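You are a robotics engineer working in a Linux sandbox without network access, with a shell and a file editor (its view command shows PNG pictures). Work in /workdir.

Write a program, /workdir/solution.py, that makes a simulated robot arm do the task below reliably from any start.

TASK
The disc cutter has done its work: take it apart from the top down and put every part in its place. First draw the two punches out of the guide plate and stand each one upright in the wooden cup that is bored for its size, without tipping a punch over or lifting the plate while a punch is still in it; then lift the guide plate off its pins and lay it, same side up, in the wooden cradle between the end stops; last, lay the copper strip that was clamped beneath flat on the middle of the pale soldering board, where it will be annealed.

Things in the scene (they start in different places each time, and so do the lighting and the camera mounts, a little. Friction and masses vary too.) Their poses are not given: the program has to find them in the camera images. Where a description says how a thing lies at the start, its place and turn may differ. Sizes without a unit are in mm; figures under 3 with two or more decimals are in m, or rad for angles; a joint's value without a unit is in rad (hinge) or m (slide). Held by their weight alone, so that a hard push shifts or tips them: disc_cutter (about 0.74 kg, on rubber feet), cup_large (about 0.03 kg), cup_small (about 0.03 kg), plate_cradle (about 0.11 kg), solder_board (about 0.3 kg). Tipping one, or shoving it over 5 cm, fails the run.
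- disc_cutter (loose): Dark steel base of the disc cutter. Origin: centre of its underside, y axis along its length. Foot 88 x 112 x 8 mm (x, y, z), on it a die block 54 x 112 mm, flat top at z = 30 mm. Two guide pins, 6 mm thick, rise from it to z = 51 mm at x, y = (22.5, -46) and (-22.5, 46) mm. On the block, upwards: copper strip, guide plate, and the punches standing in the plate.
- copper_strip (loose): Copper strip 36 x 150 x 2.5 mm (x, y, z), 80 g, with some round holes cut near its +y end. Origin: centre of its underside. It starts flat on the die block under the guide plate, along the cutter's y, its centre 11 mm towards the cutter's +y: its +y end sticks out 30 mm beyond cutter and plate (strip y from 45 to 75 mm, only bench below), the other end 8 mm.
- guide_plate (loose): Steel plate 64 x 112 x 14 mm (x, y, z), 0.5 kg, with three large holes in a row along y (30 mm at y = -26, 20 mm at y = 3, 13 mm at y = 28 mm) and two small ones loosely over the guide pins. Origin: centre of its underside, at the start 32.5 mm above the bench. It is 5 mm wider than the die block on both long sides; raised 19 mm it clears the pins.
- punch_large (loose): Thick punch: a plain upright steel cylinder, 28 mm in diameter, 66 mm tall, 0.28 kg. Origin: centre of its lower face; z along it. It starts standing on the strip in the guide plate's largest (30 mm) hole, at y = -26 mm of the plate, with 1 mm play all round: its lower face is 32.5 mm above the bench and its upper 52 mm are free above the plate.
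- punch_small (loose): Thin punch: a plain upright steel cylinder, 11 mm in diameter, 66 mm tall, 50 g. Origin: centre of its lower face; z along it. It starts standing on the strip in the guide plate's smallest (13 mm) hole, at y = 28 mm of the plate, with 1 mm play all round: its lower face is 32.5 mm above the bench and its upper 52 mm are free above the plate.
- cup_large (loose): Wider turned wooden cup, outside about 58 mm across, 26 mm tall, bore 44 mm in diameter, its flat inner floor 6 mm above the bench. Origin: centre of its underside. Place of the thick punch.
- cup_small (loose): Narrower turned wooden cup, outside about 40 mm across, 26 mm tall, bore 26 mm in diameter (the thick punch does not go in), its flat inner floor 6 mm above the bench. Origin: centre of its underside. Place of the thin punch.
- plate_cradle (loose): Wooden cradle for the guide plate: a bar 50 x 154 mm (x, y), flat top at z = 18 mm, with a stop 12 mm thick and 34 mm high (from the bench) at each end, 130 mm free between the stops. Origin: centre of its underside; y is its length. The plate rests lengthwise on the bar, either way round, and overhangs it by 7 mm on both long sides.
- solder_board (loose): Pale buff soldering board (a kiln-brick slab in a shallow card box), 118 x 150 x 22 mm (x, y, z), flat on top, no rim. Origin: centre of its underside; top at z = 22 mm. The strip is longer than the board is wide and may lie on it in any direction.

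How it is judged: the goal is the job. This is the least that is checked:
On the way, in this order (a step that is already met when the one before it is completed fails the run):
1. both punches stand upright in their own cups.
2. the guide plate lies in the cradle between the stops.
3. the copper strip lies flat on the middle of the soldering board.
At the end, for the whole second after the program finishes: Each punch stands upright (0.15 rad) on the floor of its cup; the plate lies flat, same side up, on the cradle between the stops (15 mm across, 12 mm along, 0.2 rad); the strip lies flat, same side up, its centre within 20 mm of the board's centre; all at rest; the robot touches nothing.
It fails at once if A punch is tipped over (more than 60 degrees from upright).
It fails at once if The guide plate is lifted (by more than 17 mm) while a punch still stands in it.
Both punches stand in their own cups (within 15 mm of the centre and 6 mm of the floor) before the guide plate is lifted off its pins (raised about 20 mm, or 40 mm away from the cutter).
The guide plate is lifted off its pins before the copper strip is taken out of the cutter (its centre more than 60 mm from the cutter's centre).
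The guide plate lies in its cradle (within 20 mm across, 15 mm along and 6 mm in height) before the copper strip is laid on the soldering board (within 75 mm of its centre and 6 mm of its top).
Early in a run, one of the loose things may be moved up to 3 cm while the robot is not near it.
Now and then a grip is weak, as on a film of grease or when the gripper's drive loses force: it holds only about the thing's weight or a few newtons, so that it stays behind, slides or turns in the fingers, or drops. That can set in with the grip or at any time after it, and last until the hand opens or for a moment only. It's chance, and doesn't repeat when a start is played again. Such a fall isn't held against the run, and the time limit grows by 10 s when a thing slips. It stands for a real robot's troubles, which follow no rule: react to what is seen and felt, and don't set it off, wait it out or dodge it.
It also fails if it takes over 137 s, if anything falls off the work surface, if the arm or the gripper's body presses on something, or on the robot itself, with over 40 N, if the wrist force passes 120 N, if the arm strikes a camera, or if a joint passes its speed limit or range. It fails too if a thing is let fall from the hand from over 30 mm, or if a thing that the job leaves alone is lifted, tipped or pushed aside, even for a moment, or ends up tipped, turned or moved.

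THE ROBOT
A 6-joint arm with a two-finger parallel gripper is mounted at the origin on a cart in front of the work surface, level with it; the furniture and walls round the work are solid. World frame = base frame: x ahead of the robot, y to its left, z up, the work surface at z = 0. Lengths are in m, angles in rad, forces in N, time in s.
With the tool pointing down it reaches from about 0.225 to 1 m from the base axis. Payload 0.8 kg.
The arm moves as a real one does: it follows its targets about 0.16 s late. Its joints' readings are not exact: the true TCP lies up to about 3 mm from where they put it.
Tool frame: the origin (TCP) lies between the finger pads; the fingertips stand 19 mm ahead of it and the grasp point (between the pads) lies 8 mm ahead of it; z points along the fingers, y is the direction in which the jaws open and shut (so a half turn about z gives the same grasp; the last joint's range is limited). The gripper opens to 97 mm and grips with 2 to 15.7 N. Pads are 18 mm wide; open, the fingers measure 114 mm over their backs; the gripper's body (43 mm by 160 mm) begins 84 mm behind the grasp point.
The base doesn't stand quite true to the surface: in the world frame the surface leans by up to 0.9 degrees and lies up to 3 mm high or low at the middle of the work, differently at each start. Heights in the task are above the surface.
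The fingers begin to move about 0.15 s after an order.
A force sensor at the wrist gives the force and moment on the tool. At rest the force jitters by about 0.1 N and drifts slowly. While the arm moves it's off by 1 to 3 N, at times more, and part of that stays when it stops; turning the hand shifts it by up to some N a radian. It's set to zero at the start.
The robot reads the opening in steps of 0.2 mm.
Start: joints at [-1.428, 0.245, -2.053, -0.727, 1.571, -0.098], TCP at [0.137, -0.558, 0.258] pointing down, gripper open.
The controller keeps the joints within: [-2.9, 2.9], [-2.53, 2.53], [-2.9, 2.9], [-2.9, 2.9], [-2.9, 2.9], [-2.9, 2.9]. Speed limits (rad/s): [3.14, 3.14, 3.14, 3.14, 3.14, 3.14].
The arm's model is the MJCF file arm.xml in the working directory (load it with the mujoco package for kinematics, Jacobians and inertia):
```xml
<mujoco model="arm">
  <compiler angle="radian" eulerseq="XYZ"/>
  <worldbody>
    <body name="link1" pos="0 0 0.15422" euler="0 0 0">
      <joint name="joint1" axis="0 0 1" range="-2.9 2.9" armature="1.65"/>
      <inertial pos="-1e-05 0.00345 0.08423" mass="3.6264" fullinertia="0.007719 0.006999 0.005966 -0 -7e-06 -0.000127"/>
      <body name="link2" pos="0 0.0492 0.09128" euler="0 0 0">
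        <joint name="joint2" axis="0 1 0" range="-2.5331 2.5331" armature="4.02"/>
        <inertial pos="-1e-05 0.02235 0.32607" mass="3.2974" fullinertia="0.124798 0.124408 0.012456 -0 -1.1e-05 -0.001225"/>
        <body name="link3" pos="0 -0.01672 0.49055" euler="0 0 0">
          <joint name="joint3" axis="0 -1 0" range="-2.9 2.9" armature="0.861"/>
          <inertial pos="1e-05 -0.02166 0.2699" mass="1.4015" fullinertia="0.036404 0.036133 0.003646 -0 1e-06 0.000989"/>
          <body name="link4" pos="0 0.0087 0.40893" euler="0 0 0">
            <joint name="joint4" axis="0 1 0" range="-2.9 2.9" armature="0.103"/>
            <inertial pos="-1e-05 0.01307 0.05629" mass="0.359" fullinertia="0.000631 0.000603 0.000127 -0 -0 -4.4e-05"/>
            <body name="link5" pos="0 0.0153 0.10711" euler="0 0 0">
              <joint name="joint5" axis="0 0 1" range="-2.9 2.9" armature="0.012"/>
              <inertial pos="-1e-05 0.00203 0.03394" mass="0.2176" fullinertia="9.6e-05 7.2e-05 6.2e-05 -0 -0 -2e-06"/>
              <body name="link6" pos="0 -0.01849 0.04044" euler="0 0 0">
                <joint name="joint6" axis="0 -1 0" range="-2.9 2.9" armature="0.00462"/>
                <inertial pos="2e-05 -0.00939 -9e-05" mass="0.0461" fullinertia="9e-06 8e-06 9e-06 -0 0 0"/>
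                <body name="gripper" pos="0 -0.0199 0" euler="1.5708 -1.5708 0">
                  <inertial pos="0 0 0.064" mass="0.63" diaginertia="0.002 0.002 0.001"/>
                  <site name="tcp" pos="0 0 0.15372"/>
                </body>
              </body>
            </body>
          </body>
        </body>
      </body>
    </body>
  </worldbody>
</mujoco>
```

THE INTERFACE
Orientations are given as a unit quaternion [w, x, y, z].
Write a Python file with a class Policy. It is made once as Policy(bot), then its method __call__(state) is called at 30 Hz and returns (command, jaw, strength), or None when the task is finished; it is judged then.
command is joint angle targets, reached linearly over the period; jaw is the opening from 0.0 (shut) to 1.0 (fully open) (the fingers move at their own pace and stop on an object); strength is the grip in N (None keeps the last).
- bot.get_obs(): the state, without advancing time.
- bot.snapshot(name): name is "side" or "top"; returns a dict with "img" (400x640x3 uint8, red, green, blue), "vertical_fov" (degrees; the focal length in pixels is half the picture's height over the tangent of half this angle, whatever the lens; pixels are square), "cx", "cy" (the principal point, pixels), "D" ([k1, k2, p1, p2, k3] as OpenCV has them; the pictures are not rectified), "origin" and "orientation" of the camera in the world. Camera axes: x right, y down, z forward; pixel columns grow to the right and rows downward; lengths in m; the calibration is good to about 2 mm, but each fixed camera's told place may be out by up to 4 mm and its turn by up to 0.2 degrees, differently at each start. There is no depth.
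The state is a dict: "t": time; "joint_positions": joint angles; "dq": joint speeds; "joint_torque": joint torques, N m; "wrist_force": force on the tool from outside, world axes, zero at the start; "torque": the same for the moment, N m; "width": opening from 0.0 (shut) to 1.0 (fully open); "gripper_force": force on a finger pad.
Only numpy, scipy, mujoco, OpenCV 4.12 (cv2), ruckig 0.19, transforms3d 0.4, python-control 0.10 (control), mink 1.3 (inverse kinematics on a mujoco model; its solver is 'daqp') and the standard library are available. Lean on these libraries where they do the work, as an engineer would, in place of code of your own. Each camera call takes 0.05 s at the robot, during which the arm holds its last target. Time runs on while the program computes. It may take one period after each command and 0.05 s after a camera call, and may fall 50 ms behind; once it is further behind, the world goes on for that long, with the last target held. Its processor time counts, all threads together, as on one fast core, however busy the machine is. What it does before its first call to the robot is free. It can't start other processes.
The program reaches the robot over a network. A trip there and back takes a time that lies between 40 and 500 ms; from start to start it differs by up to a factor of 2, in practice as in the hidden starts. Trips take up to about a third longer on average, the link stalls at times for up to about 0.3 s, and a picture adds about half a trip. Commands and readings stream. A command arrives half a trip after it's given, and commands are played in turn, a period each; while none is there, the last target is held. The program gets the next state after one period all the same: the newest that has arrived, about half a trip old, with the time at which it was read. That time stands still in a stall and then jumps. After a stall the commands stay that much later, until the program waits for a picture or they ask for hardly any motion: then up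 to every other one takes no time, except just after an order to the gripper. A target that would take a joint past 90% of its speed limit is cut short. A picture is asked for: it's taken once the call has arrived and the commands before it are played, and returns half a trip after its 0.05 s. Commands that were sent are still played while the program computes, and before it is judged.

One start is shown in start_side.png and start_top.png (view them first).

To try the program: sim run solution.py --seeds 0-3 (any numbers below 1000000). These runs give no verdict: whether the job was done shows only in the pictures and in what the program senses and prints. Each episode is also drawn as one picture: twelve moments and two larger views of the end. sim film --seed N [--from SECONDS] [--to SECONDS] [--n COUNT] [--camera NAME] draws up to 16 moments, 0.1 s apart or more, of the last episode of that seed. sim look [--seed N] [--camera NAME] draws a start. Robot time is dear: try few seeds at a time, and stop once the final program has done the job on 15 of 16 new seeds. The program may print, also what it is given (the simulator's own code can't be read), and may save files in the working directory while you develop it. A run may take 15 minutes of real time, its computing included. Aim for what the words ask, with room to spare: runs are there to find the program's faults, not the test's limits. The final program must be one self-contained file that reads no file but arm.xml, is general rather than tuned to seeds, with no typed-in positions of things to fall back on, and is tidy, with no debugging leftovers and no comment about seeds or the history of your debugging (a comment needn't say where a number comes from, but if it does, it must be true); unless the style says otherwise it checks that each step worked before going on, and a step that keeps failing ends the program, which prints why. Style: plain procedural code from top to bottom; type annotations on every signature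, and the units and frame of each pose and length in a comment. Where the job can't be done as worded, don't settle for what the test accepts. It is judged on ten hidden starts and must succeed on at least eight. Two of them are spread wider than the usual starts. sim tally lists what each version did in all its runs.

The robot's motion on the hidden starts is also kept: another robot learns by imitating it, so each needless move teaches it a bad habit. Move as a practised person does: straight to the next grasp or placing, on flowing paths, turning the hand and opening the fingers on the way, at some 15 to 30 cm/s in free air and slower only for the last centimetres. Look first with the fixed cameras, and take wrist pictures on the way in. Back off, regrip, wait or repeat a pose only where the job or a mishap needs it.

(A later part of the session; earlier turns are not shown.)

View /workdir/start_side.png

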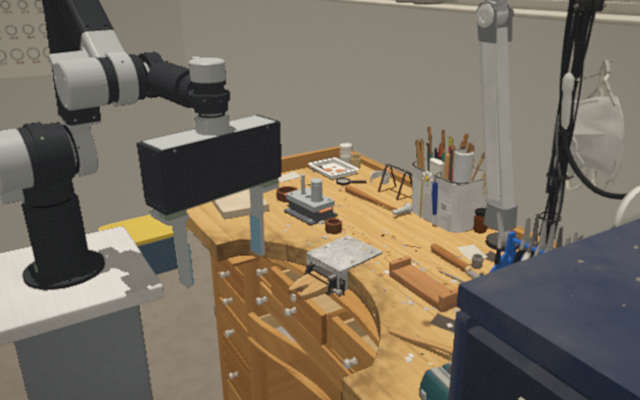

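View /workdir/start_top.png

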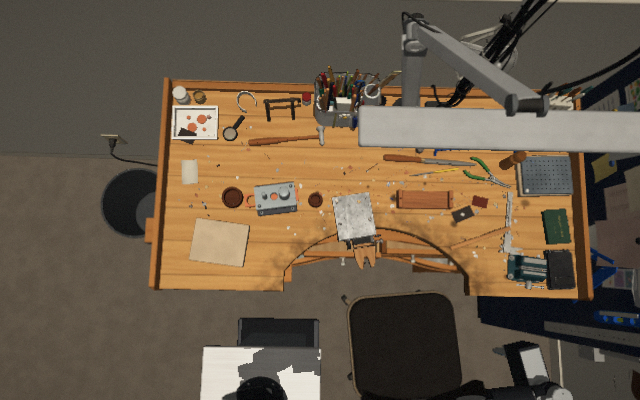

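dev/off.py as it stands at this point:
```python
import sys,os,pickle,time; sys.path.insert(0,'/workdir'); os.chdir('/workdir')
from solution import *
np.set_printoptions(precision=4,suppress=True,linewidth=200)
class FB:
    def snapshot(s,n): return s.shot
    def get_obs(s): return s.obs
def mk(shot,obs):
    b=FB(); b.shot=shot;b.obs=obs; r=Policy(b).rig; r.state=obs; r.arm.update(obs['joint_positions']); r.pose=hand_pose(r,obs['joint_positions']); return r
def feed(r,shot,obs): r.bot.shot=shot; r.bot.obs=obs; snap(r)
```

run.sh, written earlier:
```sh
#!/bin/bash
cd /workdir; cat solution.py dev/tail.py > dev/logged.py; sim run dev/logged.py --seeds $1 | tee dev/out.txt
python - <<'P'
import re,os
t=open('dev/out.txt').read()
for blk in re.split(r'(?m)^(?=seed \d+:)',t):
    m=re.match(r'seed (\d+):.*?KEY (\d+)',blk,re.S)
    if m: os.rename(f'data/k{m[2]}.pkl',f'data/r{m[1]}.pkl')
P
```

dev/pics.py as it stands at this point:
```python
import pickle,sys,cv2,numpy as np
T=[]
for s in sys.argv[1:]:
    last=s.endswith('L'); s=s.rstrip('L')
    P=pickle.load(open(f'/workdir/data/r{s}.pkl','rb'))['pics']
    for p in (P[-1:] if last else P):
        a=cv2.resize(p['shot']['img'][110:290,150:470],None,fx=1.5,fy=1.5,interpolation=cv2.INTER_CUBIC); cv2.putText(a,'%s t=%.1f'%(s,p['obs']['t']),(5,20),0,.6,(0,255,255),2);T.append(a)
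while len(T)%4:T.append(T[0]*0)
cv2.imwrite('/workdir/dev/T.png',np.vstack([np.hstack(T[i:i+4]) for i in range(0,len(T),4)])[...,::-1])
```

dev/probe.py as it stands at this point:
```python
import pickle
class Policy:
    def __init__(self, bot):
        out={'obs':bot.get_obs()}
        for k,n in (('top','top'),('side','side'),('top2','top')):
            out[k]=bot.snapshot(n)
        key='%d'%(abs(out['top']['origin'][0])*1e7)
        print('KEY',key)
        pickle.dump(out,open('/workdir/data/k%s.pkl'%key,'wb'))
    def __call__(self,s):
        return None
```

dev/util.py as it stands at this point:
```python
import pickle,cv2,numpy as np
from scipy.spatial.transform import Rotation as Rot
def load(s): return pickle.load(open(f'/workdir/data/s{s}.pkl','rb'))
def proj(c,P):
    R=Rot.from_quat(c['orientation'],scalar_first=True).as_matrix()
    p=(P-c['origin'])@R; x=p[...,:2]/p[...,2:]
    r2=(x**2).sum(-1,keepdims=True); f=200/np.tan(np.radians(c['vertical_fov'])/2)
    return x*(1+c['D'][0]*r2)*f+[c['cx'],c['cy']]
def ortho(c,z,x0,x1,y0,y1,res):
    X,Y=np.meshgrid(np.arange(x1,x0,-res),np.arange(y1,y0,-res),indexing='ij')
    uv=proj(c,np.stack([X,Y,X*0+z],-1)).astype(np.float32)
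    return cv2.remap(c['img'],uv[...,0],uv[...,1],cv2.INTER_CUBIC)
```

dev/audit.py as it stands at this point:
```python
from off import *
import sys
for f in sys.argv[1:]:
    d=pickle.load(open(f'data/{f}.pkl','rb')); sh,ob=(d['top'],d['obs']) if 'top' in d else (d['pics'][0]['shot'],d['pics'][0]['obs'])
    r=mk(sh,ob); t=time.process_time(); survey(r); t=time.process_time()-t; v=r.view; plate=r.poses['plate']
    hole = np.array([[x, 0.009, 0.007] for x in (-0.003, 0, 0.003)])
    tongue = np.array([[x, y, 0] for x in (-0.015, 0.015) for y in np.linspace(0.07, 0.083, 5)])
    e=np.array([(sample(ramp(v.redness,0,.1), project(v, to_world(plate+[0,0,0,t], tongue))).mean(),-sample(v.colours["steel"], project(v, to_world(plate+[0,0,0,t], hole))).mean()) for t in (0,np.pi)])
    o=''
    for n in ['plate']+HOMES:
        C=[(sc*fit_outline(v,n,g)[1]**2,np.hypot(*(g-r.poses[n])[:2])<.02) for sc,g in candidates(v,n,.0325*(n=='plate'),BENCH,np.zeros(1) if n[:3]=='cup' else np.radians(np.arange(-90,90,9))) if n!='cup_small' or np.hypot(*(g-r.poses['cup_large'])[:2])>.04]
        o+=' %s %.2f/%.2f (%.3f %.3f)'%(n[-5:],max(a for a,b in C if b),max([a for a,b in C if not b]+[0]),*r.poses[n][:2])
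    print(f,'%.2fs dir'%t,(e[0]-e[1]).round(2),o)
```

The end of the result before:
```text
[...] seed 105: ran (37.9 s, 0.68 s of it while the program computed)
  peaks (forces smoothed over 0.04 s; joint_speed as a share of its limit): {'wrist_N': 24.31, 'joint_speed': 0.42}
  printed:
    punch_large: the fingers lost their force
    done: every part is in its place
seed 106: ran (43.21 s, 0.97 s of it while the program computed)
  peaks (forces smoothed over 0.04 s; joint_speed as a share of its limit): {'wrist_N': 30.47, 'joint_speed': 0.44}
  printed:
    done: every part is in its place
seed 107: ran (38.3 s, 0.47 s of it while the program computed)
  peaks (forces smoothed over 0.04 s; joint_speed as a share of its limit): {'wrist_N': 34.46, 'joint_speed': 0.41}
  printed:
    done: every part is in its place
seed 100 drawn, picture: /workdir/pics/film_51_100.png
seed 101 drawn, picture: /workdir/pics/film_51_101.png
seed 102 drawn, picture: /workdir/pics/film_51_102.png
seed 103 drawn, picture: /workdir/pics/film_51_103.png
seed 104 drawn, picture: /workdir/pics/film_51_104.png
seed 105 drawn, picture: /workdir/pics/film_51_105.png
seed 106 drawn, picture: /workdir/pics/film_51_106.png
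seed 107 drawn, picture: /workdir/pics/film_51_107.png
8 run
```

```bash
cd /workdir; cat > dev/ends.py <<'E'
import sys,cv2,numpy as np,glob
T=[]
for s in sys.argv[1:]:
    f=max(glob.glob(f'/workdir/pics/film_*_{s}.png'),key=lambda p:int(p.split('_')[1])); im=cv2.imread(f)
    a=np.hstack([im[800:1010,140:480],im[820:1030,740:1080]]); a=cv2.resize(a,None,fx=1.42,fy=1.42,interpolation=cv2.INTER_CUBIC); a=np.clip(a*1.3,0,255).astype(np.uint8); cv2.putText(a,s,(5,22),0,.7,(0,255,255),2); T.append(a)
cv2.imwrite('/workdir/dev/T.png',np.vstack([np.hstack(T[i:i+2]) for i in range(0,len(T),2)]))
E
python dev/ends.py 10{0..7}
```

View /workdir/dev/T.png

View /workdir/pics/film_51_106.png

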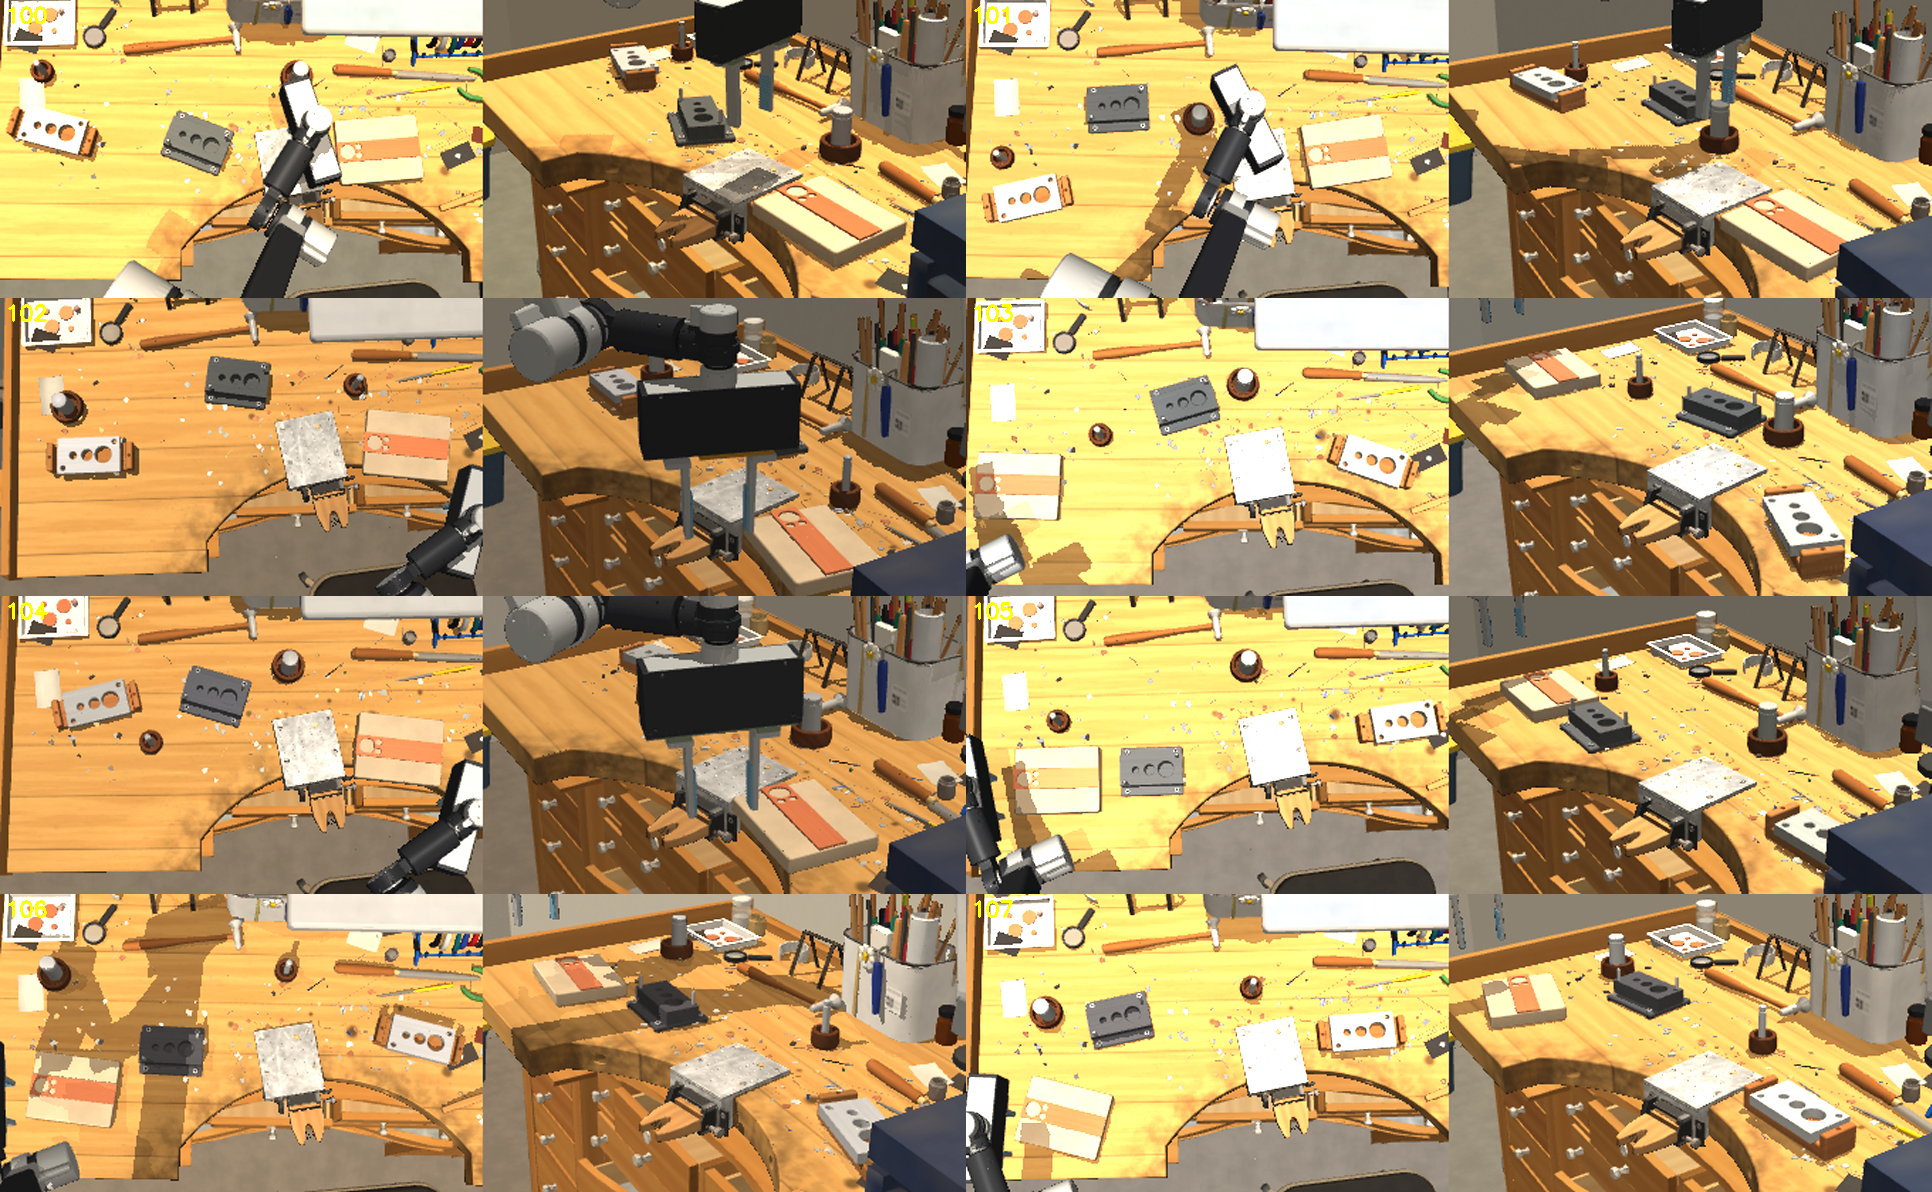

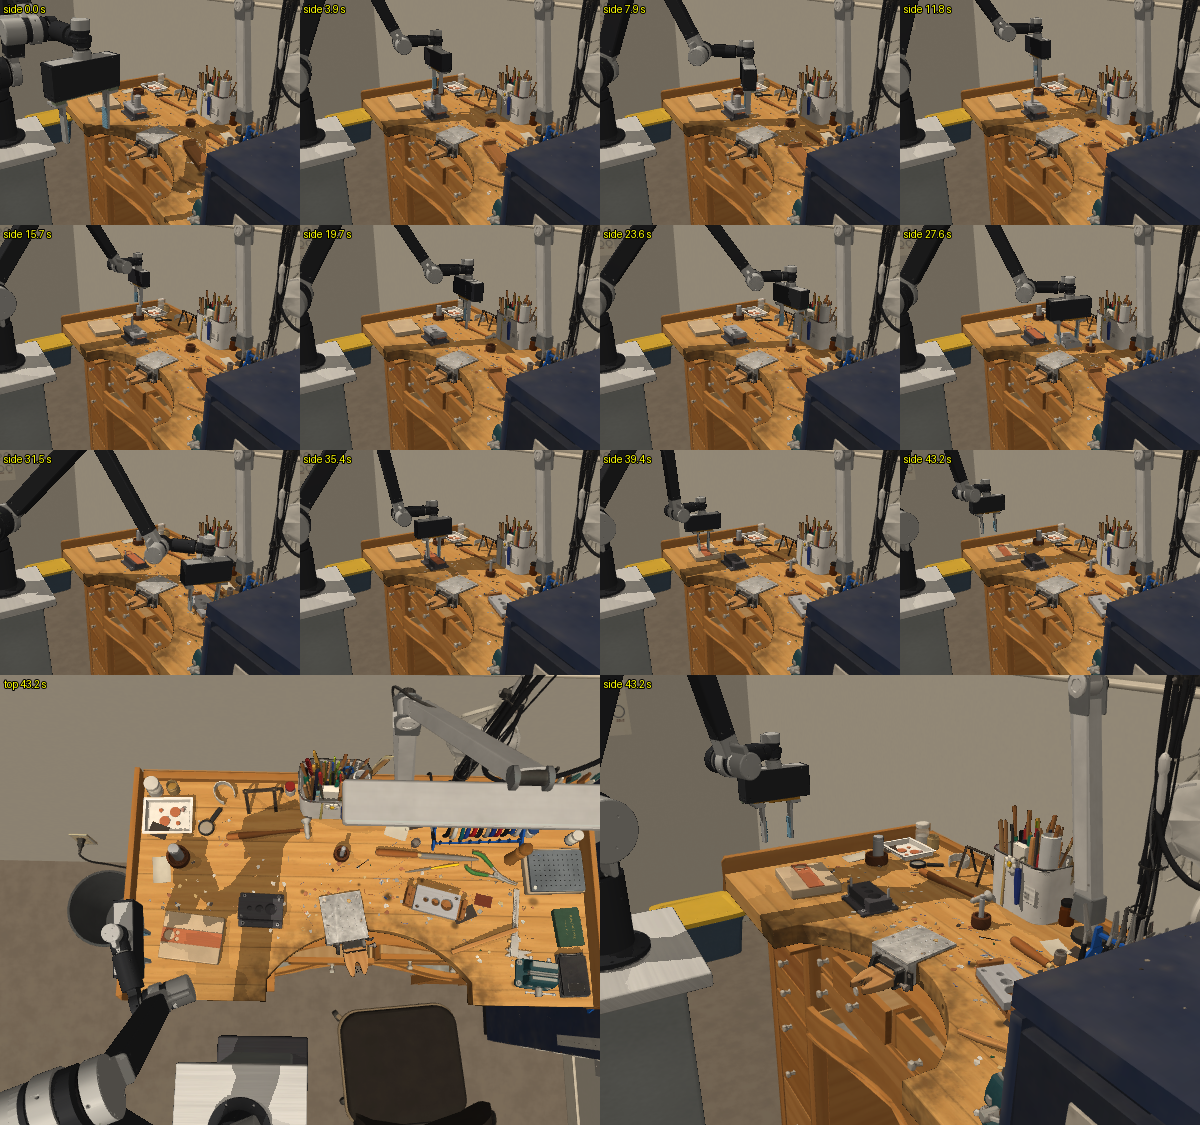

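```bash
cd /workdir; cat > dev/short.py <<'E'

def stand_back(*a,**k):
    raise Failure('DETOUR')
    yield
def reach(*a):
    raise Failure('fine')
    yield
E
sed 's#dev/tail.py#dev/tail.py dev/short.py#; s#data/r{#data/h{#; s#logged#shortened#g' dev/run.sh > dev/runh.sh; bash dev/runh.sh 106,103,107,200-210 | grep -E "^seed.*ran|stopped"; cd dev; cat > hov.py <<'E'
from off import *
import glob
T=[]
for f in sorted(glob.glob('data/h*.pkl'))+sorted(glob.glob('data/r*.pkl')):
    P=pickle.load(open(f,'rb'))['pics']; r=mk(P[0]['shot'],P[0]['obs']); survey(r); p=P[1]; feed(r,p['shot'],p['obs'])
    told=hand_pose(r,r.state['joint_positions']); seen,fit=find(r.view,'hand',told[2],near=told,within=.016); c=r.poses['cutter'].copy(); x,cf=fit_outline(r.view,'cutter',c)
    print(f[5:-4],'hand %.2f'%fit,((told-seen)*1e3).round(1),'cutter vis %.2f fit %.2f'%(in_sight(r.view,'cutter',c),cf),((x-c)[:2]*1e3).round(1),measure_offset(r),follow_cutter(r),((r.poses['cutter']-c)*1e3).round(1))
    if 'h' in f:
        u=project(r.view,told[:3]+[0,0,.1]).round().astype(int); T.append(cv2.resize(p['shot']['img'][u[1]-45:u[1]+45,u[0]-55:u[0]+55,::-1],None,fx=3.4,fy=3.4,interpolation=cv2.INTER_CUBIC))
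while len(T)%5:T.append(T[0]*0)
cv2.imwrite('dev/T.png',np.vstack([np.hstack(T[i:i+5]) for i in range(0,len(T),5)]))
E
OMP_NUM_THREADS=1 python hov.py; OMP_NUM_THREADS=1 python audit.py h106 h103 h107 h{200..210}
```

View /workdir/dev/T.png

```text
seed 106: ran (5.41 s, 0.23 s of it while the program computed)
    stopped: DETOUR
seed 103: ran (5.5 s, 0.31 s of it while the program computed)
    stopped: fine
seed 107: ran (5.45 s, 0.2 s of it while the program computed)
    stopped: fine
seed 200: ran (4.87 s, 0.22 s of it while the program computed)
    stopped: fine
seed 201: ran (5.23 s, 0.21 s of it while the program computed)
    stopped: fine
seed 202: ran (5.4 s, 0.29 s of it while the program computed)
    stopped: fine
seed 203: ran (5.4 s, 0.26 s of it while the program computed)
    stopped: fine
seed 204: ran (5.27 s, 0.28 s of it while the program computed)
    stopped: fine
seed 205: ran (5.08 s, 0.2 s of it while the program computed)
    stopped: fine
seed 206: ran (5.14 s, 0.27 s of it while the program computed)
    stopped: fine
seed 207: ran (5.24 s, 0.18 s of it while the program computed)
    stopped: fine
seed 208: ran (5.53 s, 0.28 s of it while the program computed)
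    stopped: fine
seed 209: ran (5.36 s, 0.29 s of it while the program computed)
    stopped: fine
seed 210: ran (5.45 s, 0.27 s of it while the program computed)
    stopped: fine
h103 hand 0.93 [ 2.  -5.4  0.  -1.6] cutter vis 0.28 fit 1.00 [1.4 0.6] True True [0. 0. 0. 0.]
h106 hand 0.34 [ 3.8  2.8  0.  12.2] cutter vis 0.27 fit 0.94 [1.9 0.5] False True [0. 0. 0. 0.]
h107 hand 1.00 [ 0.3  4.7  0.  -3.4] cutter vis 0.30 fit 1.00 [1.1 0.5] True True [0. 0. 0. 0.]
h200 hand 0.96 [ 3.5  4.1  0.  -6.1] cutter vis 0.28 fit 1.00 [1.5 0.1] True True [0. 0. 0. 0.]
h201 hand 1.00 [ 0.9  0.2  0.  -5.2] cutter vis 0.23 fit 0.97 [ 2.3 -0.2] True True [0. 0. 0. 0.]
h202 hand 0.99 [-0.9  2.4  0.  -5.4] cutter vis 0.28 fit 1.00 [ 1.6 -0.6] True True [0. 0. 0. 0.]
h203 hand 0.99 [ 1.3 -3.   0.  -7.1] cutter vis 0.50 fit 0.95 [2.5 0.4] True True [0. 0. 0. 0.]
h204 hand 0.97 [-1.2  4.6  0.  -2. ] cutter vis 0.32 fit 1.00 [1.1 1.2] True True [0. 0. 0. 0.]
h205 hand 0.57 [2.5 1.8 0.  1.8] cutter vis 0.32 fit 1.00 [ 2.2 -0.6] True True [0. 0. 0. 0.]
h206 hand 0.87 [ 2.3  3.1  0.  -8.1] cutter vis 0.36 fit 0.80 [2.4 0.5] True True [0. 0. 0. 0.]
h207 hand 0.88 [  3.1   2.1   0.  -12.6] cutter vis 0.24 fit 1.00 [1.1 0.1] True True [0. 0. 0. 0.]
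h208 hand 1.00 [ 1.5  1.8  0.  -3.6] cutter vis 0.27 fit 1.00 [-0.5  1.9] True True [0. 0. 0. 0.]
h209 hand 0.99 [ 4.7  5.8  0.  -3.8] cutter vis 0.38 fit 0.95 [0.4 0.8] True True [0. 0. 0. 0.]
h210 hand 1.00 [ 3.   7.9  0.  -6.6] cutter vis 0.29 fit 0.85 [1.6 0.1] True True [0. 0. 0. 0.]
r0 hand 1.00 [-2.1  1.7  0.  -4.2] cutter vis 0.36 fit 0.93 [ 2.2 -0.1] True True [0. 0. 0. 0.]
r1 hand 0.96 [ 3.5 -2.4  0.  -4.6] cutter vis 0.29 fit 0.97 [ 1.1 -0.2] True True [0. 0. 0. 0.]
r10 hand 0.99 [ 1.4  1.2  0.  -2. ] cutter vis 0.30 fit 0.97 [0.8 0.4] True True [0. 0. 0. 0.]
r11 hand 0.80 [ 6.   1.9  0.  -7.1] cutter vis 0.31 fit 1.00 [1.6 0.1] True True [0. 0. 0. 0.]
r2 hand 0.82 [-2.6  1.1  0.  -5.5] cutter vis 0.32 fit 0.97 [1.  0.4] True True [0. 0. 0. 0.]
r3 hand 1.00 [ 0.8  3.8  0.  -6.9] cutter vis 0.31 fit 0.97 [ 2.9 -0.5] True True [0. 0. 0. 0.]
r4 hand 1.00 [ 5.1  1.4  0.  -2.9] cutter vis 0.31 fit 0.94 [0.8 0.6] True True [0. 0. 0. 0.]
r5 hand 1.00 [ 2.6  2.6  0.  -2.8] cutter vis 0.35 fit 0.97 [0.3 1.1] True True [0. 0. 0. 0.]
r6 hand 1.00 [ 0.8  2.6  0.  -6.8] cutter vis 0.26 fit 0.97 [0.3 0.3] True True [0. 0. 0. 0.]
r7 hand 0.99 [ 0.8  1.8  0.  -6.2] cutter vis 0.51 fit 1.00 [0.6 1.1] True True [0. 0. 0. 0.]
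r8 hand 1.00 [ 1.8  3.6  0.  -1.1] cutter vis 0.24 fit 1.00 [0.7 1.1] True True [0. 0. 0. 0.]
r9 hand 0.99 [-4.5 -0.1  0.  -4.3] cutter vis 0.37 fit 0.90 [ 0.9 -0.8] True True [0. 0. 0. 0.]
h106 0.15s dir [0.97 0.9 ]  plate 0.60/0.14 (0.526 -0.038) large 0.71/0.00 (0.662 0.181) small 0.65/0.14 (0.677 -0.242) radle 0.63/0.00 (0.545 -0.455) board 0.89/0.00 (0.451 0.133)
h103 0.20s dir [0.76 0.91]  plate 0.75/0.27 (0.626 -0.101) large 0.87/0.00 (0.663 -0.209) small 0.77/0.10 (0.567 0.051) radle 0.78/0.00 (0.517 -0.439) board 0.86/0.38 (0.459 0.176)
h107 0.17s dir [0.97 0.95]  plate 0.73/0.15 (0.588 0.027) large 0.69/0.00 (0.597 0.180) small 0.72/0.06 (0.638 -0.216) radle 0.66/0.00 (0.550 -0.410) board 0.89/0.13 (0.409 0.125)
h200 0.19s dir [0.67 0.97]  plate 0.69/0.22 (0.504 -0.074) large 0.85/0.00 (0.509 0.136) small 0.79/0.08 (0.631 -0.269) radle 0.78/0.00 (0.424 0.154) board 0.88/0.44 (0.535 -0.423)
h201 0.16s dir [0.78 0.97]  plate 0.73/0.15 (0.650 -0.111) large 0.76/0.00 (0.677 -0.234) small 0.84/0.08 (0.553 0.200) radle 0.83/0.00 (0.530 -0.482) board 0.85/0.13 (0.431 0.128)
h202 0.19s dir [0.9  0.98]  plate 0.74/0.21 (0.565 -0.057) large 0.77/0.00 (0.676 -0.245) small 0.77/0.09 (0.550 0.112) radle 0.80/0.00 (0.435 0.183) board 0.87/0.43 (0.517 -0.402)
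h203 0.15s dir [0.99 0.93]  plate 0.52/0.24 (0.564 -0.001) large 0.79/0.00 (0.630 -0.158) small 0.63/0.06 (0.589 0.244) radle 0.72/0.00 (0.561 -0.422) board 0.85/0.00 (0.480 0.187)
h204 0.18s dir [1.   0.98]  plate 0.62/0.15 (0.598 -0.007) large 0.83/0.00 (0.567 0.126) small 0.81/0.07 (0.628 -0.213) radle 0.85/0.00 (0.426 0.071) board 0.89/0.13 (0.524 -0.398)
h205 0.18s dir [0.96 0.8 ]  plate 0.28/0.24 (0.536 -0.041) large 0.74/0.00 (0.643 -0.215) small 0.62/0.07 (0.613 0.194) radle 0.65/0.00 (0.563 -0.443) board 0.87/0.15 (0.422 0.142)
h206 0.19s dir [0.96 0.99]  plate 0.64/0.15 (0.588 -0.032) large 0.60/0.00 (0.652 0.163) small 0.56/0.14 (0.613 -0.144) radle 0.61/0.00 (0.547 -0.457) board 0.84/0.30 (0.395 0.135)
h207 0.18s dir [0.92 0.86]  plate 0.68/0.25 (0.615 -0.022) large 0.70/0.00 (0.561 0.099) small 0.69/0.07 (0.668 -0.200) radle 0.74/0.00 (0.401 0.169) board 0.73/0.12 (0.546 -0.418)
h208 0.19s dir [0.57 0.95]  plate 0.72/0.15 (0.609 0.030) large 0.76/0.00 (0.517 0.134) small 0.77/0.08 (0.622 -0.112) radle 0.79/0.00 (0.428 0.156) board 0.86/0.39 (0.537 -0.416)
h209 0.19s dir [0.95 0.96]  plate 0.73/0.15 (0.605 -0.095) large 0.14/0.02 (0.656 -0.221) small 0.13/0.07 (0.683 0.146) radle 0.55/0.00 (0.566 -0.420) board 0.61/0.12 (0.562 0.148)
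h210 0.18s dir [0.85 0.95]  plate 0.76/0.14 (0.623 -0.007) large 0.50/0.00 (0.592 0.198) small 0.79/0.08 (0.608 -0.165) radle 0.74/0.00 (0.545 -0.408) board 0.86/0.12 (0.435 0.061)
```

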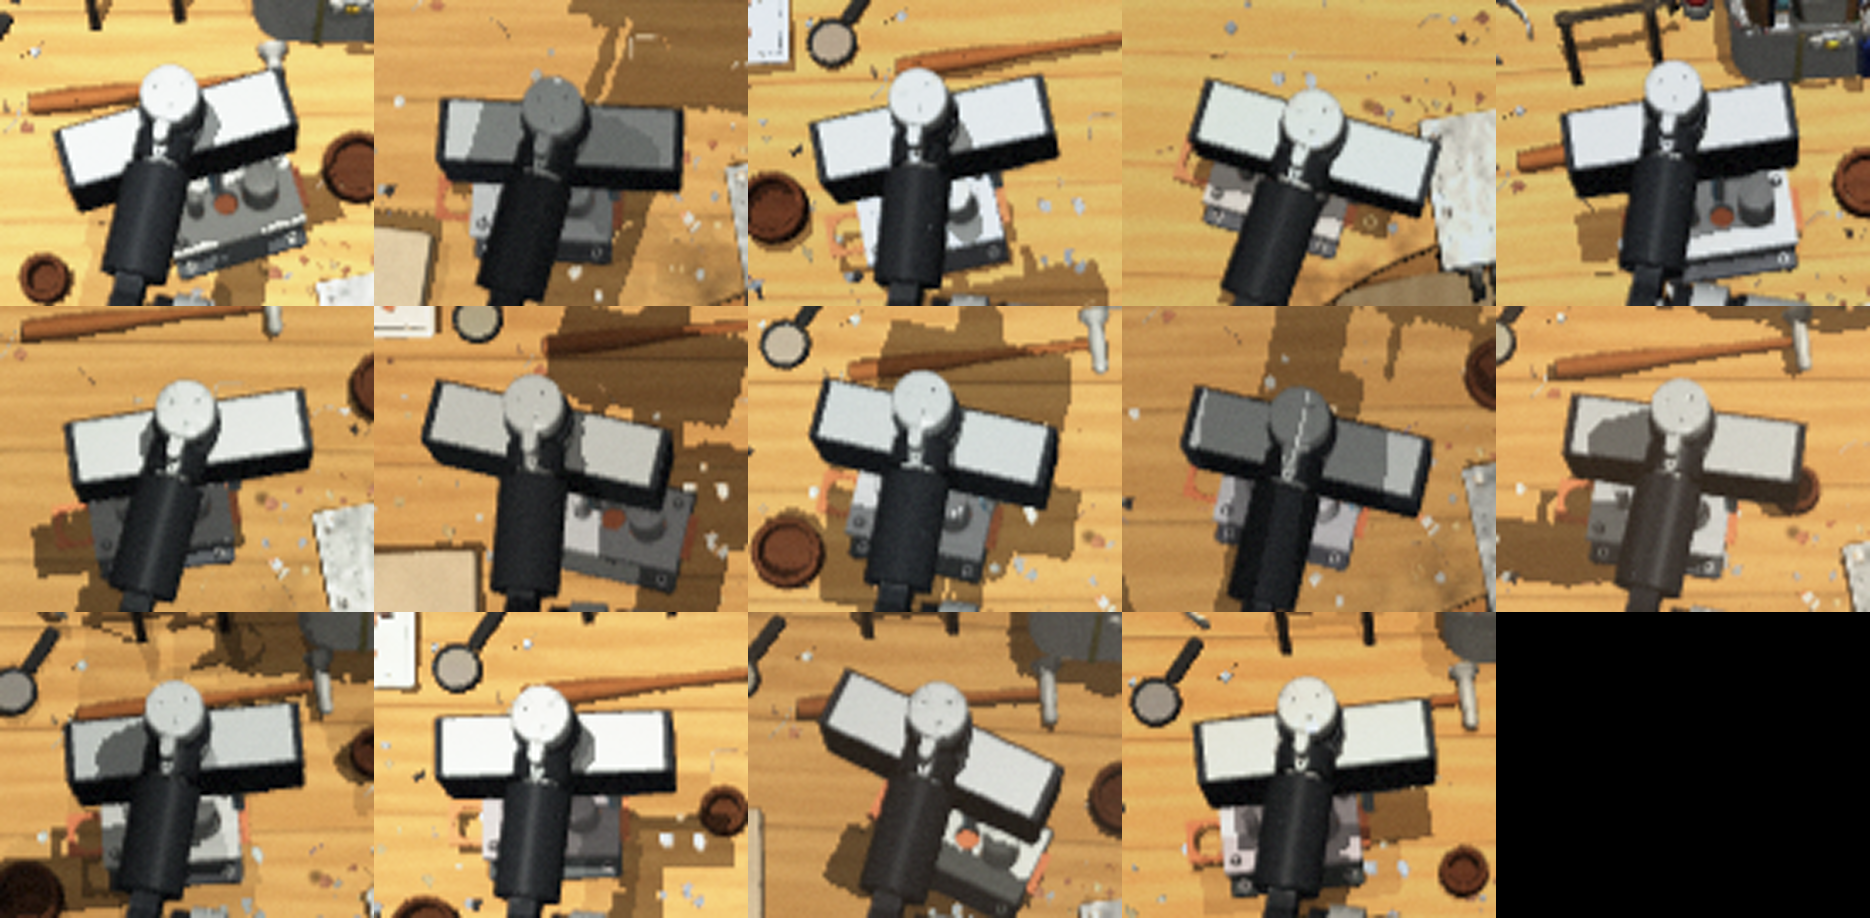

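```bash
cd /workdir; cat > dev/probe.py <<'E'
import pickle
class Policy:
    def __init__(self, bot):
        out={'obs':bot.get_obs(),'top':bot.snapshot('top')}
        key='%d'%(abs(out['top']['origin'][0])*1e7)
        print('KEY',key)
        pickle.dump(out,open('/workdir/data/k%s.pkl'%key,'wb'))
    def __call__(self,s):
        return None
E
sim run dev/probe.py --seeds 300-347 > dev/out.txt; python - <<'E'
import re,os
t=open('dev/out.txt').read()
for s,k in re.findall(r'seed (\d+):.*?KEY (\d+)',t,re.S): os.rename(f'data/k{k}.pkl',f'data/s{s}.pkl')
E
cd dev; sed -i 's/; survey(r); t=time/\n    try: survey(r)\n    except Failure as e: print(f,e); continue\n    t=time/' audit.py;  OMP_NUM_THREADS=1 python audit.py s{300..347} | cut -c1-200
```

```text
s300 0.20s dir [1.   0.99]  plate 0.73/0.20 (0.464 -0.013) large 0.61/0.00 (0.652 -0.242) small 0.21/0.06 (0.663 0.189) radle 0.52/0.00 (0.531 -0.434) board 0.92/0.21 (0.434 0.170)
s301 0.18s dir [0.61 0.83]  plate 0.55/0.23 (0.627 -0.164) large 0.84/0.00 (0.548 0.163) small 0.75/0.13 (0.623 -0.319) radle 0.40/0.00 (0.498 -0.402) board 0.87/0.29 (0.420 0.174)
s302 0.19s dir [0.79 0.96]  plate 0.76/0.27 (0.636 0.002) large 0.77/0.00 (0.607 0.204) small 0.76/0.06 (0.592 -0.141) radle 0.52/0.00 (0.470 0.132) board 0.83/0.39 (0.543 -0.419)
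s303 0.17s dir [0.35 0.97]  plate 0.70/0.15 (0.618 -0.098) large 0.70/0.00 (0.674 -0.240) small 0.79/0.07 (0.610 0.104) radle 0.80/0.00 (0.432 0.101) board 0.81/0.13 (0.512 -0.398)
s304 not found on the bench: cup_large
s305 0.16s dir [0.78 1.  ]  plate 0.78/0.15 (0.632 -0.093) large 0.80/0.00 (0.657 0.163) small 0.78/0.08 (0.664 -0.259) radle 0.59/0.00 (0.523 -0.400) board 0.92/0.12 (0.511 0.079)
s306 0.18s dir [0.95 0.97]  plate 0.78/0.25 (0.541 -0.096) large 0.15/0.00 (0.657 -0.192) small 0.31/0.09 (0.639 0.086) radle 0.82/0.00 (0.411 0.137) board 0.63/0.38 (0.539 -0.411)
s307 0.18s dir [1. 1.]  plate 0.68/0.14 (0.559 -0.036) large 0.22/0.00 (0.555 0.163) small 0.56/0.11 (0.627 -0.345) radle 0.57/0.00 (0.540 -0.439) board 0.66/0.27 (0.432 0.159)
s308 0.17s dir [0.85 0.98]  plate 0.74/0.26 (0.562 -0.019) large 0.52/0.00 (0.650 0.079) small 0.63/0.10 (0.647 -0.171) radle 0.76/0.00 (0.563 -0.446) board 0.77/0.26 (0.471 0.141)
s309 0.17s dir [0.93 1.  ]  plate 0.73/0.27 (0.652 -0.116) large 0.90/0.00 (0.541 0.044) small 0.67/0.10 (0.683 -0.236) radle 0.73/0.00 (0.556 -0.431) board 0.87/0.41 (0.445 0.163)
s310 0.18s dir [1.   0.98]  plate 0.70/0.23 (0.584 0.048) large 0.73/0.00 (0.659 -0.119) small 0.65/0.04 (0.636 0.173) radle 0.84/0.00 (0.422 0.094) board 0.82/0.12 (0.529 -0.411)
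s311 0.18s dir [0.78 0.97]  plate 0.66/0.24 (0.577 -0.073) large 0.57/0.00 (0.645 -0.190) small 0.63/0.17 (0.567 0.194) radle 0.81/0.00 (0.444 0.099) board 0.84/0.37 (0.513 -0.395)
s312 0.18s dir [0.77 0.99]  plate 0.68/0.14 (0.473 -0.011) large 0.82/0.00 (0.646 -0.177) small 0.80/0.08 (0.536 0.147) radle 0.78/0.00 (0.422 0.152) board 0.78/0.20 (0.506 -0.410)
s313 0.18s dir [0.99 0.98]  plate 0.68/0.14 (0.556 -0.013) large 0.55/0.00 (0.618 0.193) small 0.79/0.09 (0.612 -0.126) radle 0.60/0.00 (0.525 -0.382) board 0.83/0.29 (0.496 0.186)
s314 0.17s dir [0.92 0.99]  plate 0.70/0.15 (0.642 -0.083) large 0.71/0.00 (0.650 -0.234) small 0.72/0.07 (0.552 0.036) radle 0.80/0.00 (0.577 0.170) board 0.79/0.13 (0.538 -0.439)
s315 0.19s dir [0.72 0.99]  plate 0.72/0.14 (0.552 -0.002) large 0.78/0.00 (0.648 -0.122) small 0.56/0.06 (0.677 0.228) radle 0.75/0.00 (0.426 0.095) board 0.76/0.39 (0.539 -0.390)
s316 0.16s dir [0.09 0.  ]  plate 0.14/0.14 (0.534 -0.232) large 0.79/0.00 (0.674 -0.242) small 0.80/0.11 (0.541 0.107) radle 0.57/0.00 (0.537 -0.451) board 0.85/0.12 (0.422 0.179)
s317 0.20s dir [0.85 0.99]  plate 0.59/0.26 (0.562 -0.001) large 0.64/0.00 (0.527 -0.123) small 0.27/0.24 (0.653 0.102) radle 0.70/0.00 (0.549 -0.396) board 0.81/0.42 (0.468 0.175)
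s318 0.18s dir [0.74 0.96]  plate 0.74/0.15 (0.618 0.034) large 0.47/0.00 (0.665 -0.227) small 0.29/0.11 (0.580 0.194) radle 0.63/0.00 (0.477 0.186) board 0.83/0.40 (0.517 -0.398)
s319 0.17s dir [0.81 0.97]  plate 0.73/0.15 (0.630 -0.058) large 0.73/0.00 (0.648 -0.178) small 0.61/0.07 (0.661 0.150) radle 0.76/0.00 (0.546 -0.448) board 0.88/0.12 (0.412 0.170)
s320 0.19s dir [0.96 0.98]  plate 0.73/0.24 (0.656 -0.137) large 0.84/0.00 (0.647 -0.272) small 0.90/0.17 (0.660 0.040) radle 0.79/0.00 (0.585 0.175) board 0.75/0.33 (0.522 -0.389)
s321 0.18s dir [0.75 0.99]  plate 0.76/0.25 (0.617 0.039) large 0.83/0.00 (0.559 0.211) small 0.80/0.06 (0.652 -0.171) radle 0.74/0.00 (0.515 -0.396) board 0.87/0.30 (0.414 0.062)
s322 0.17s dir [0.99 1.  ]  plate 0.70/0.21 (0.565 -0.013) large 0.46/0.00 (0.619 0.228) small 0.56/0.08 (0.623 -0.195) radle 0.34/0.00 (0.534 -0.415) board 0.86/0.13 (0.483 0.164)
s323 0.18s dir [0.84 0.97]  plate 0.68/0.27 (0.614 -0.049) large 0.64/0.00 (0.632 0.197) small 0.72/0.08 (0.609 -0.167) radle 0.75/0.00 (0.527 -0.401) board 0.85/0.13 (0.454 0.111)
s324 0.22s dir [0.89 0.97]  plate 0.78/0.15 (0.592 -0.095) large 0.70/0.00 (0.626 0.143) small 0.81/0.11 (0.640 -0.271) radle 0.23/0.12 (0.459 0.123) board 0.80/0.38 (0.516 -0.406)
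s325 0.18s dir [0.99 0.97]  plate 0.74/0.15 (0.514 -0.059) large 0.42/0.00 (0.625 0.154) small 0.37/0.09 (0.687 -0.218) radle 0.57/0.00 (0.558 -0.406) board 0.87/0.12 (0.442 0.149)
s326 0.17s dir [1.   0.95]  plate 0.78/0.17 (0.569 0.027) large 0.77/0.00 (0.581 0.213) small 0.70/0.08 (0.636 -0.173) radle 0.84/0.00 (0.446 0.071) board 0.83/0.13 (0.517 -0.410)
s327 0.18s dir [1.   0.99]  plate 0.72/0.15 (0.534 0.004) large 0.68/0.00 (0.651 0.206) small 0.72/0.07 (0.663 -0.198) radle 0.77/0.00 (0.447 0.159) board 0.77/0.23 (0.502 -0.423)
s328 0.21s dir [0.97 0.99]  plate 0.78/0.21 (0.512 -0.015) large 0.77/0.00 (0.650 -0.126) small 0.78/0.08 (0.569 0.153) radle 0.69/0.19 (0.448 0.183) board 0.75/0.13 (0.523 -0.395)
s329 not found on the bench: cup_large
s330 0.18s dir [0.51 1.  ]  plate 0.77/0.15 (0.491 0.008) large 0.55/0.00 (0.654 -0.135) small 0.56/0.07 (0.607 0.168) radle 0.66/0.00 (0.419 0.165) board 0.69/0.34 (0.539 -0.402)
s331 0.20s dir [0.89 0.94]  plate 0.74/0.20 (0.515 -0.066) large 0.78/0.00 (0.650 -0.169) small 0.74/0.07 (0.576 0.039) radle 0.59/0.00 (0.550 -0.463) board 0.86/0.39 (0.469 0.102)
s332 0.19s dir [0.57 0.97]  plate 0.76/0.26 (0.638 -0.002) large 0.67/0.00 (0.557 0.175) small 0.52/0.07 (0.672 -0.189) radle 0.74/0.00 (0.480 0.085) board 0.82/0.41 (0.549 -0.404)
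s333 0.19s dir [0.85 0.97]  plate 0.62/0.14 (0.608 0.046) large 0.51/0.00 (0.557 0.169) small 0.60/0.09 (0.656 -0.191) radle 0.75/0.00 (0.507 -0.451) board 0.87/0.20 (0.408 0.118)
s334 0.20s dir [0.97 0.97]  plate 0.69/0.27 (0.620 -0.002) large 0.33/0.00 (0.647 0.116) small 0.16/0.06 (0.570 -0.596) radle 0.53/0.13 (0.530 -0.489) board 0.85/0.41 (0.408 0.115)
s335 0.20s dir [0.91 0.98]  plate 0.46/0.21 (0.525 -0.075) large 0.77/0.00 (0.621 -0.170) small 0.75/0.04 (0.554 0.133) radle 0.67/0.12 (0.455 0.092) board 0.83/0.11 (0.511 -0.396)
s336 0.17s dir [0.97 0.97]  plate 0.74/0.24 (0.600 -0.021) large 0.70/0.00 (0.625 -0.286) small 0.75/0.09 (0.530 0.165) radle 0.80/0.00 (0.463 0.073) board 0.85/0.12 (0.516 -0.395)
s337 0.20s dir [0.1  0.99]  plate 0.73/0.26 (0.603 -0.040) large 0.56/0.00 (0.659 -0.246) small 0.55/0.09 (0.600 0.214) radle 0.66/0.00 (0.504 -0.397) board 0.83/0.36 (0.483 0.150)
s338 0.19s dir [0.94 0.92]  plate 0.56/0.27 (0.574 0.055) large 0.65/0.00 (0.647 -0.265) small 0.31/0.07 (0.670 0.196) radle 0.85/0.00 (0.534 -0.479) board 0.88/0.42 (0.433 0.178)
s339 0.20s dir [0.65 0.99]  plate 0.71/0.15 (0.604 -0.055) large 0.79/0.00 (0.559 0.158) small 0.52/0.13 (0.628 -0.220) radle 0.37/0.05 (0.512 -0.458) board 0.87/0.12 (0.393 0.180)
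s340 0.20s dir [0.95 0.99]  plate 0.67/0.15 (0.468 0.025) large 0.63/0.00 (0.638 0.092) small 0.55/0.09 (0.659 -0.174) radle 0.62/0.00 (0.565 0.175) board 0.82/0.36 (0.511 -0.407)
s341 0.18s dir [0.99 0.95]  plate 0.73/0.23 (0.566 0.009) large 0.10/0.00 (0.646 0.187) small 0.18/0.05 (0.663 -0.205) radle 0.72/0.00 (0.401 0.176) board 0.86/0.12 (0.526 -0.422)
s342 0.19s dir [0.28 0.98]  plate 0.64/0.26 (0.603 -0.039) large 0.71/0.00 (0.654 -0.173) small 0.74/0.16 (0.611 0.180) radle 0.51/0.00 (0.513 -0.423) board 0.78/0.41 (0.472 0.089)
s343 0.18s dir [0.76 0.99]  plate 0.63/0.15 (0.588 -0.063) large 0.62/0.00 (0.635 -0.211) small 0.75/0.08 (0.563 0.086) radle 0.65/0.00 (0.533 -0.447) board 0.84/0.20 (0.417 0.143)
s344 0.20s dir [0.94 0.93]  plate 0.62/0.27 (0.573 -0.008) large 0.60/0.00 (0.625 -0.256) small 0.63/0.07 (0.571 0.102) radle 0.81/0.00 (0.475 0.060) board 0.71/0.40 (0.537 -0.385)
s345 0.17s dir [0.97 0.95]  plate 0.57/0.14 (0.558 -0.002) large 0.82/0.00 (0.583 0.184) small 0.80/0.06 (0.656 -0.144) radle 0.67/0.00 (0.514 -0.452) board 0.89/0.06 (0.424 0.129)
s346 0.20s dir [0.98 0.96]  plate 0.72/0.15 (0.528 -0.042) large 0.80/0.00 (0.636 -0.171) small 0.70/0.08 (0.617 0.141) radle 0.74/0.00 (0.478 0.156) board 0.89/0.40 (0.515 -0.387)
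s347 0.20s dir [0.28 0.99]  plate 0.64/0.27 (0.605 -0.060) large 0.44/0.00 (0.566 0.068) small 0.41/0.14 (0.649 -0.247) radle 0.73/0.00 (0.455 0.160) board 0.85/0.39 (0.495 -0.392)
```

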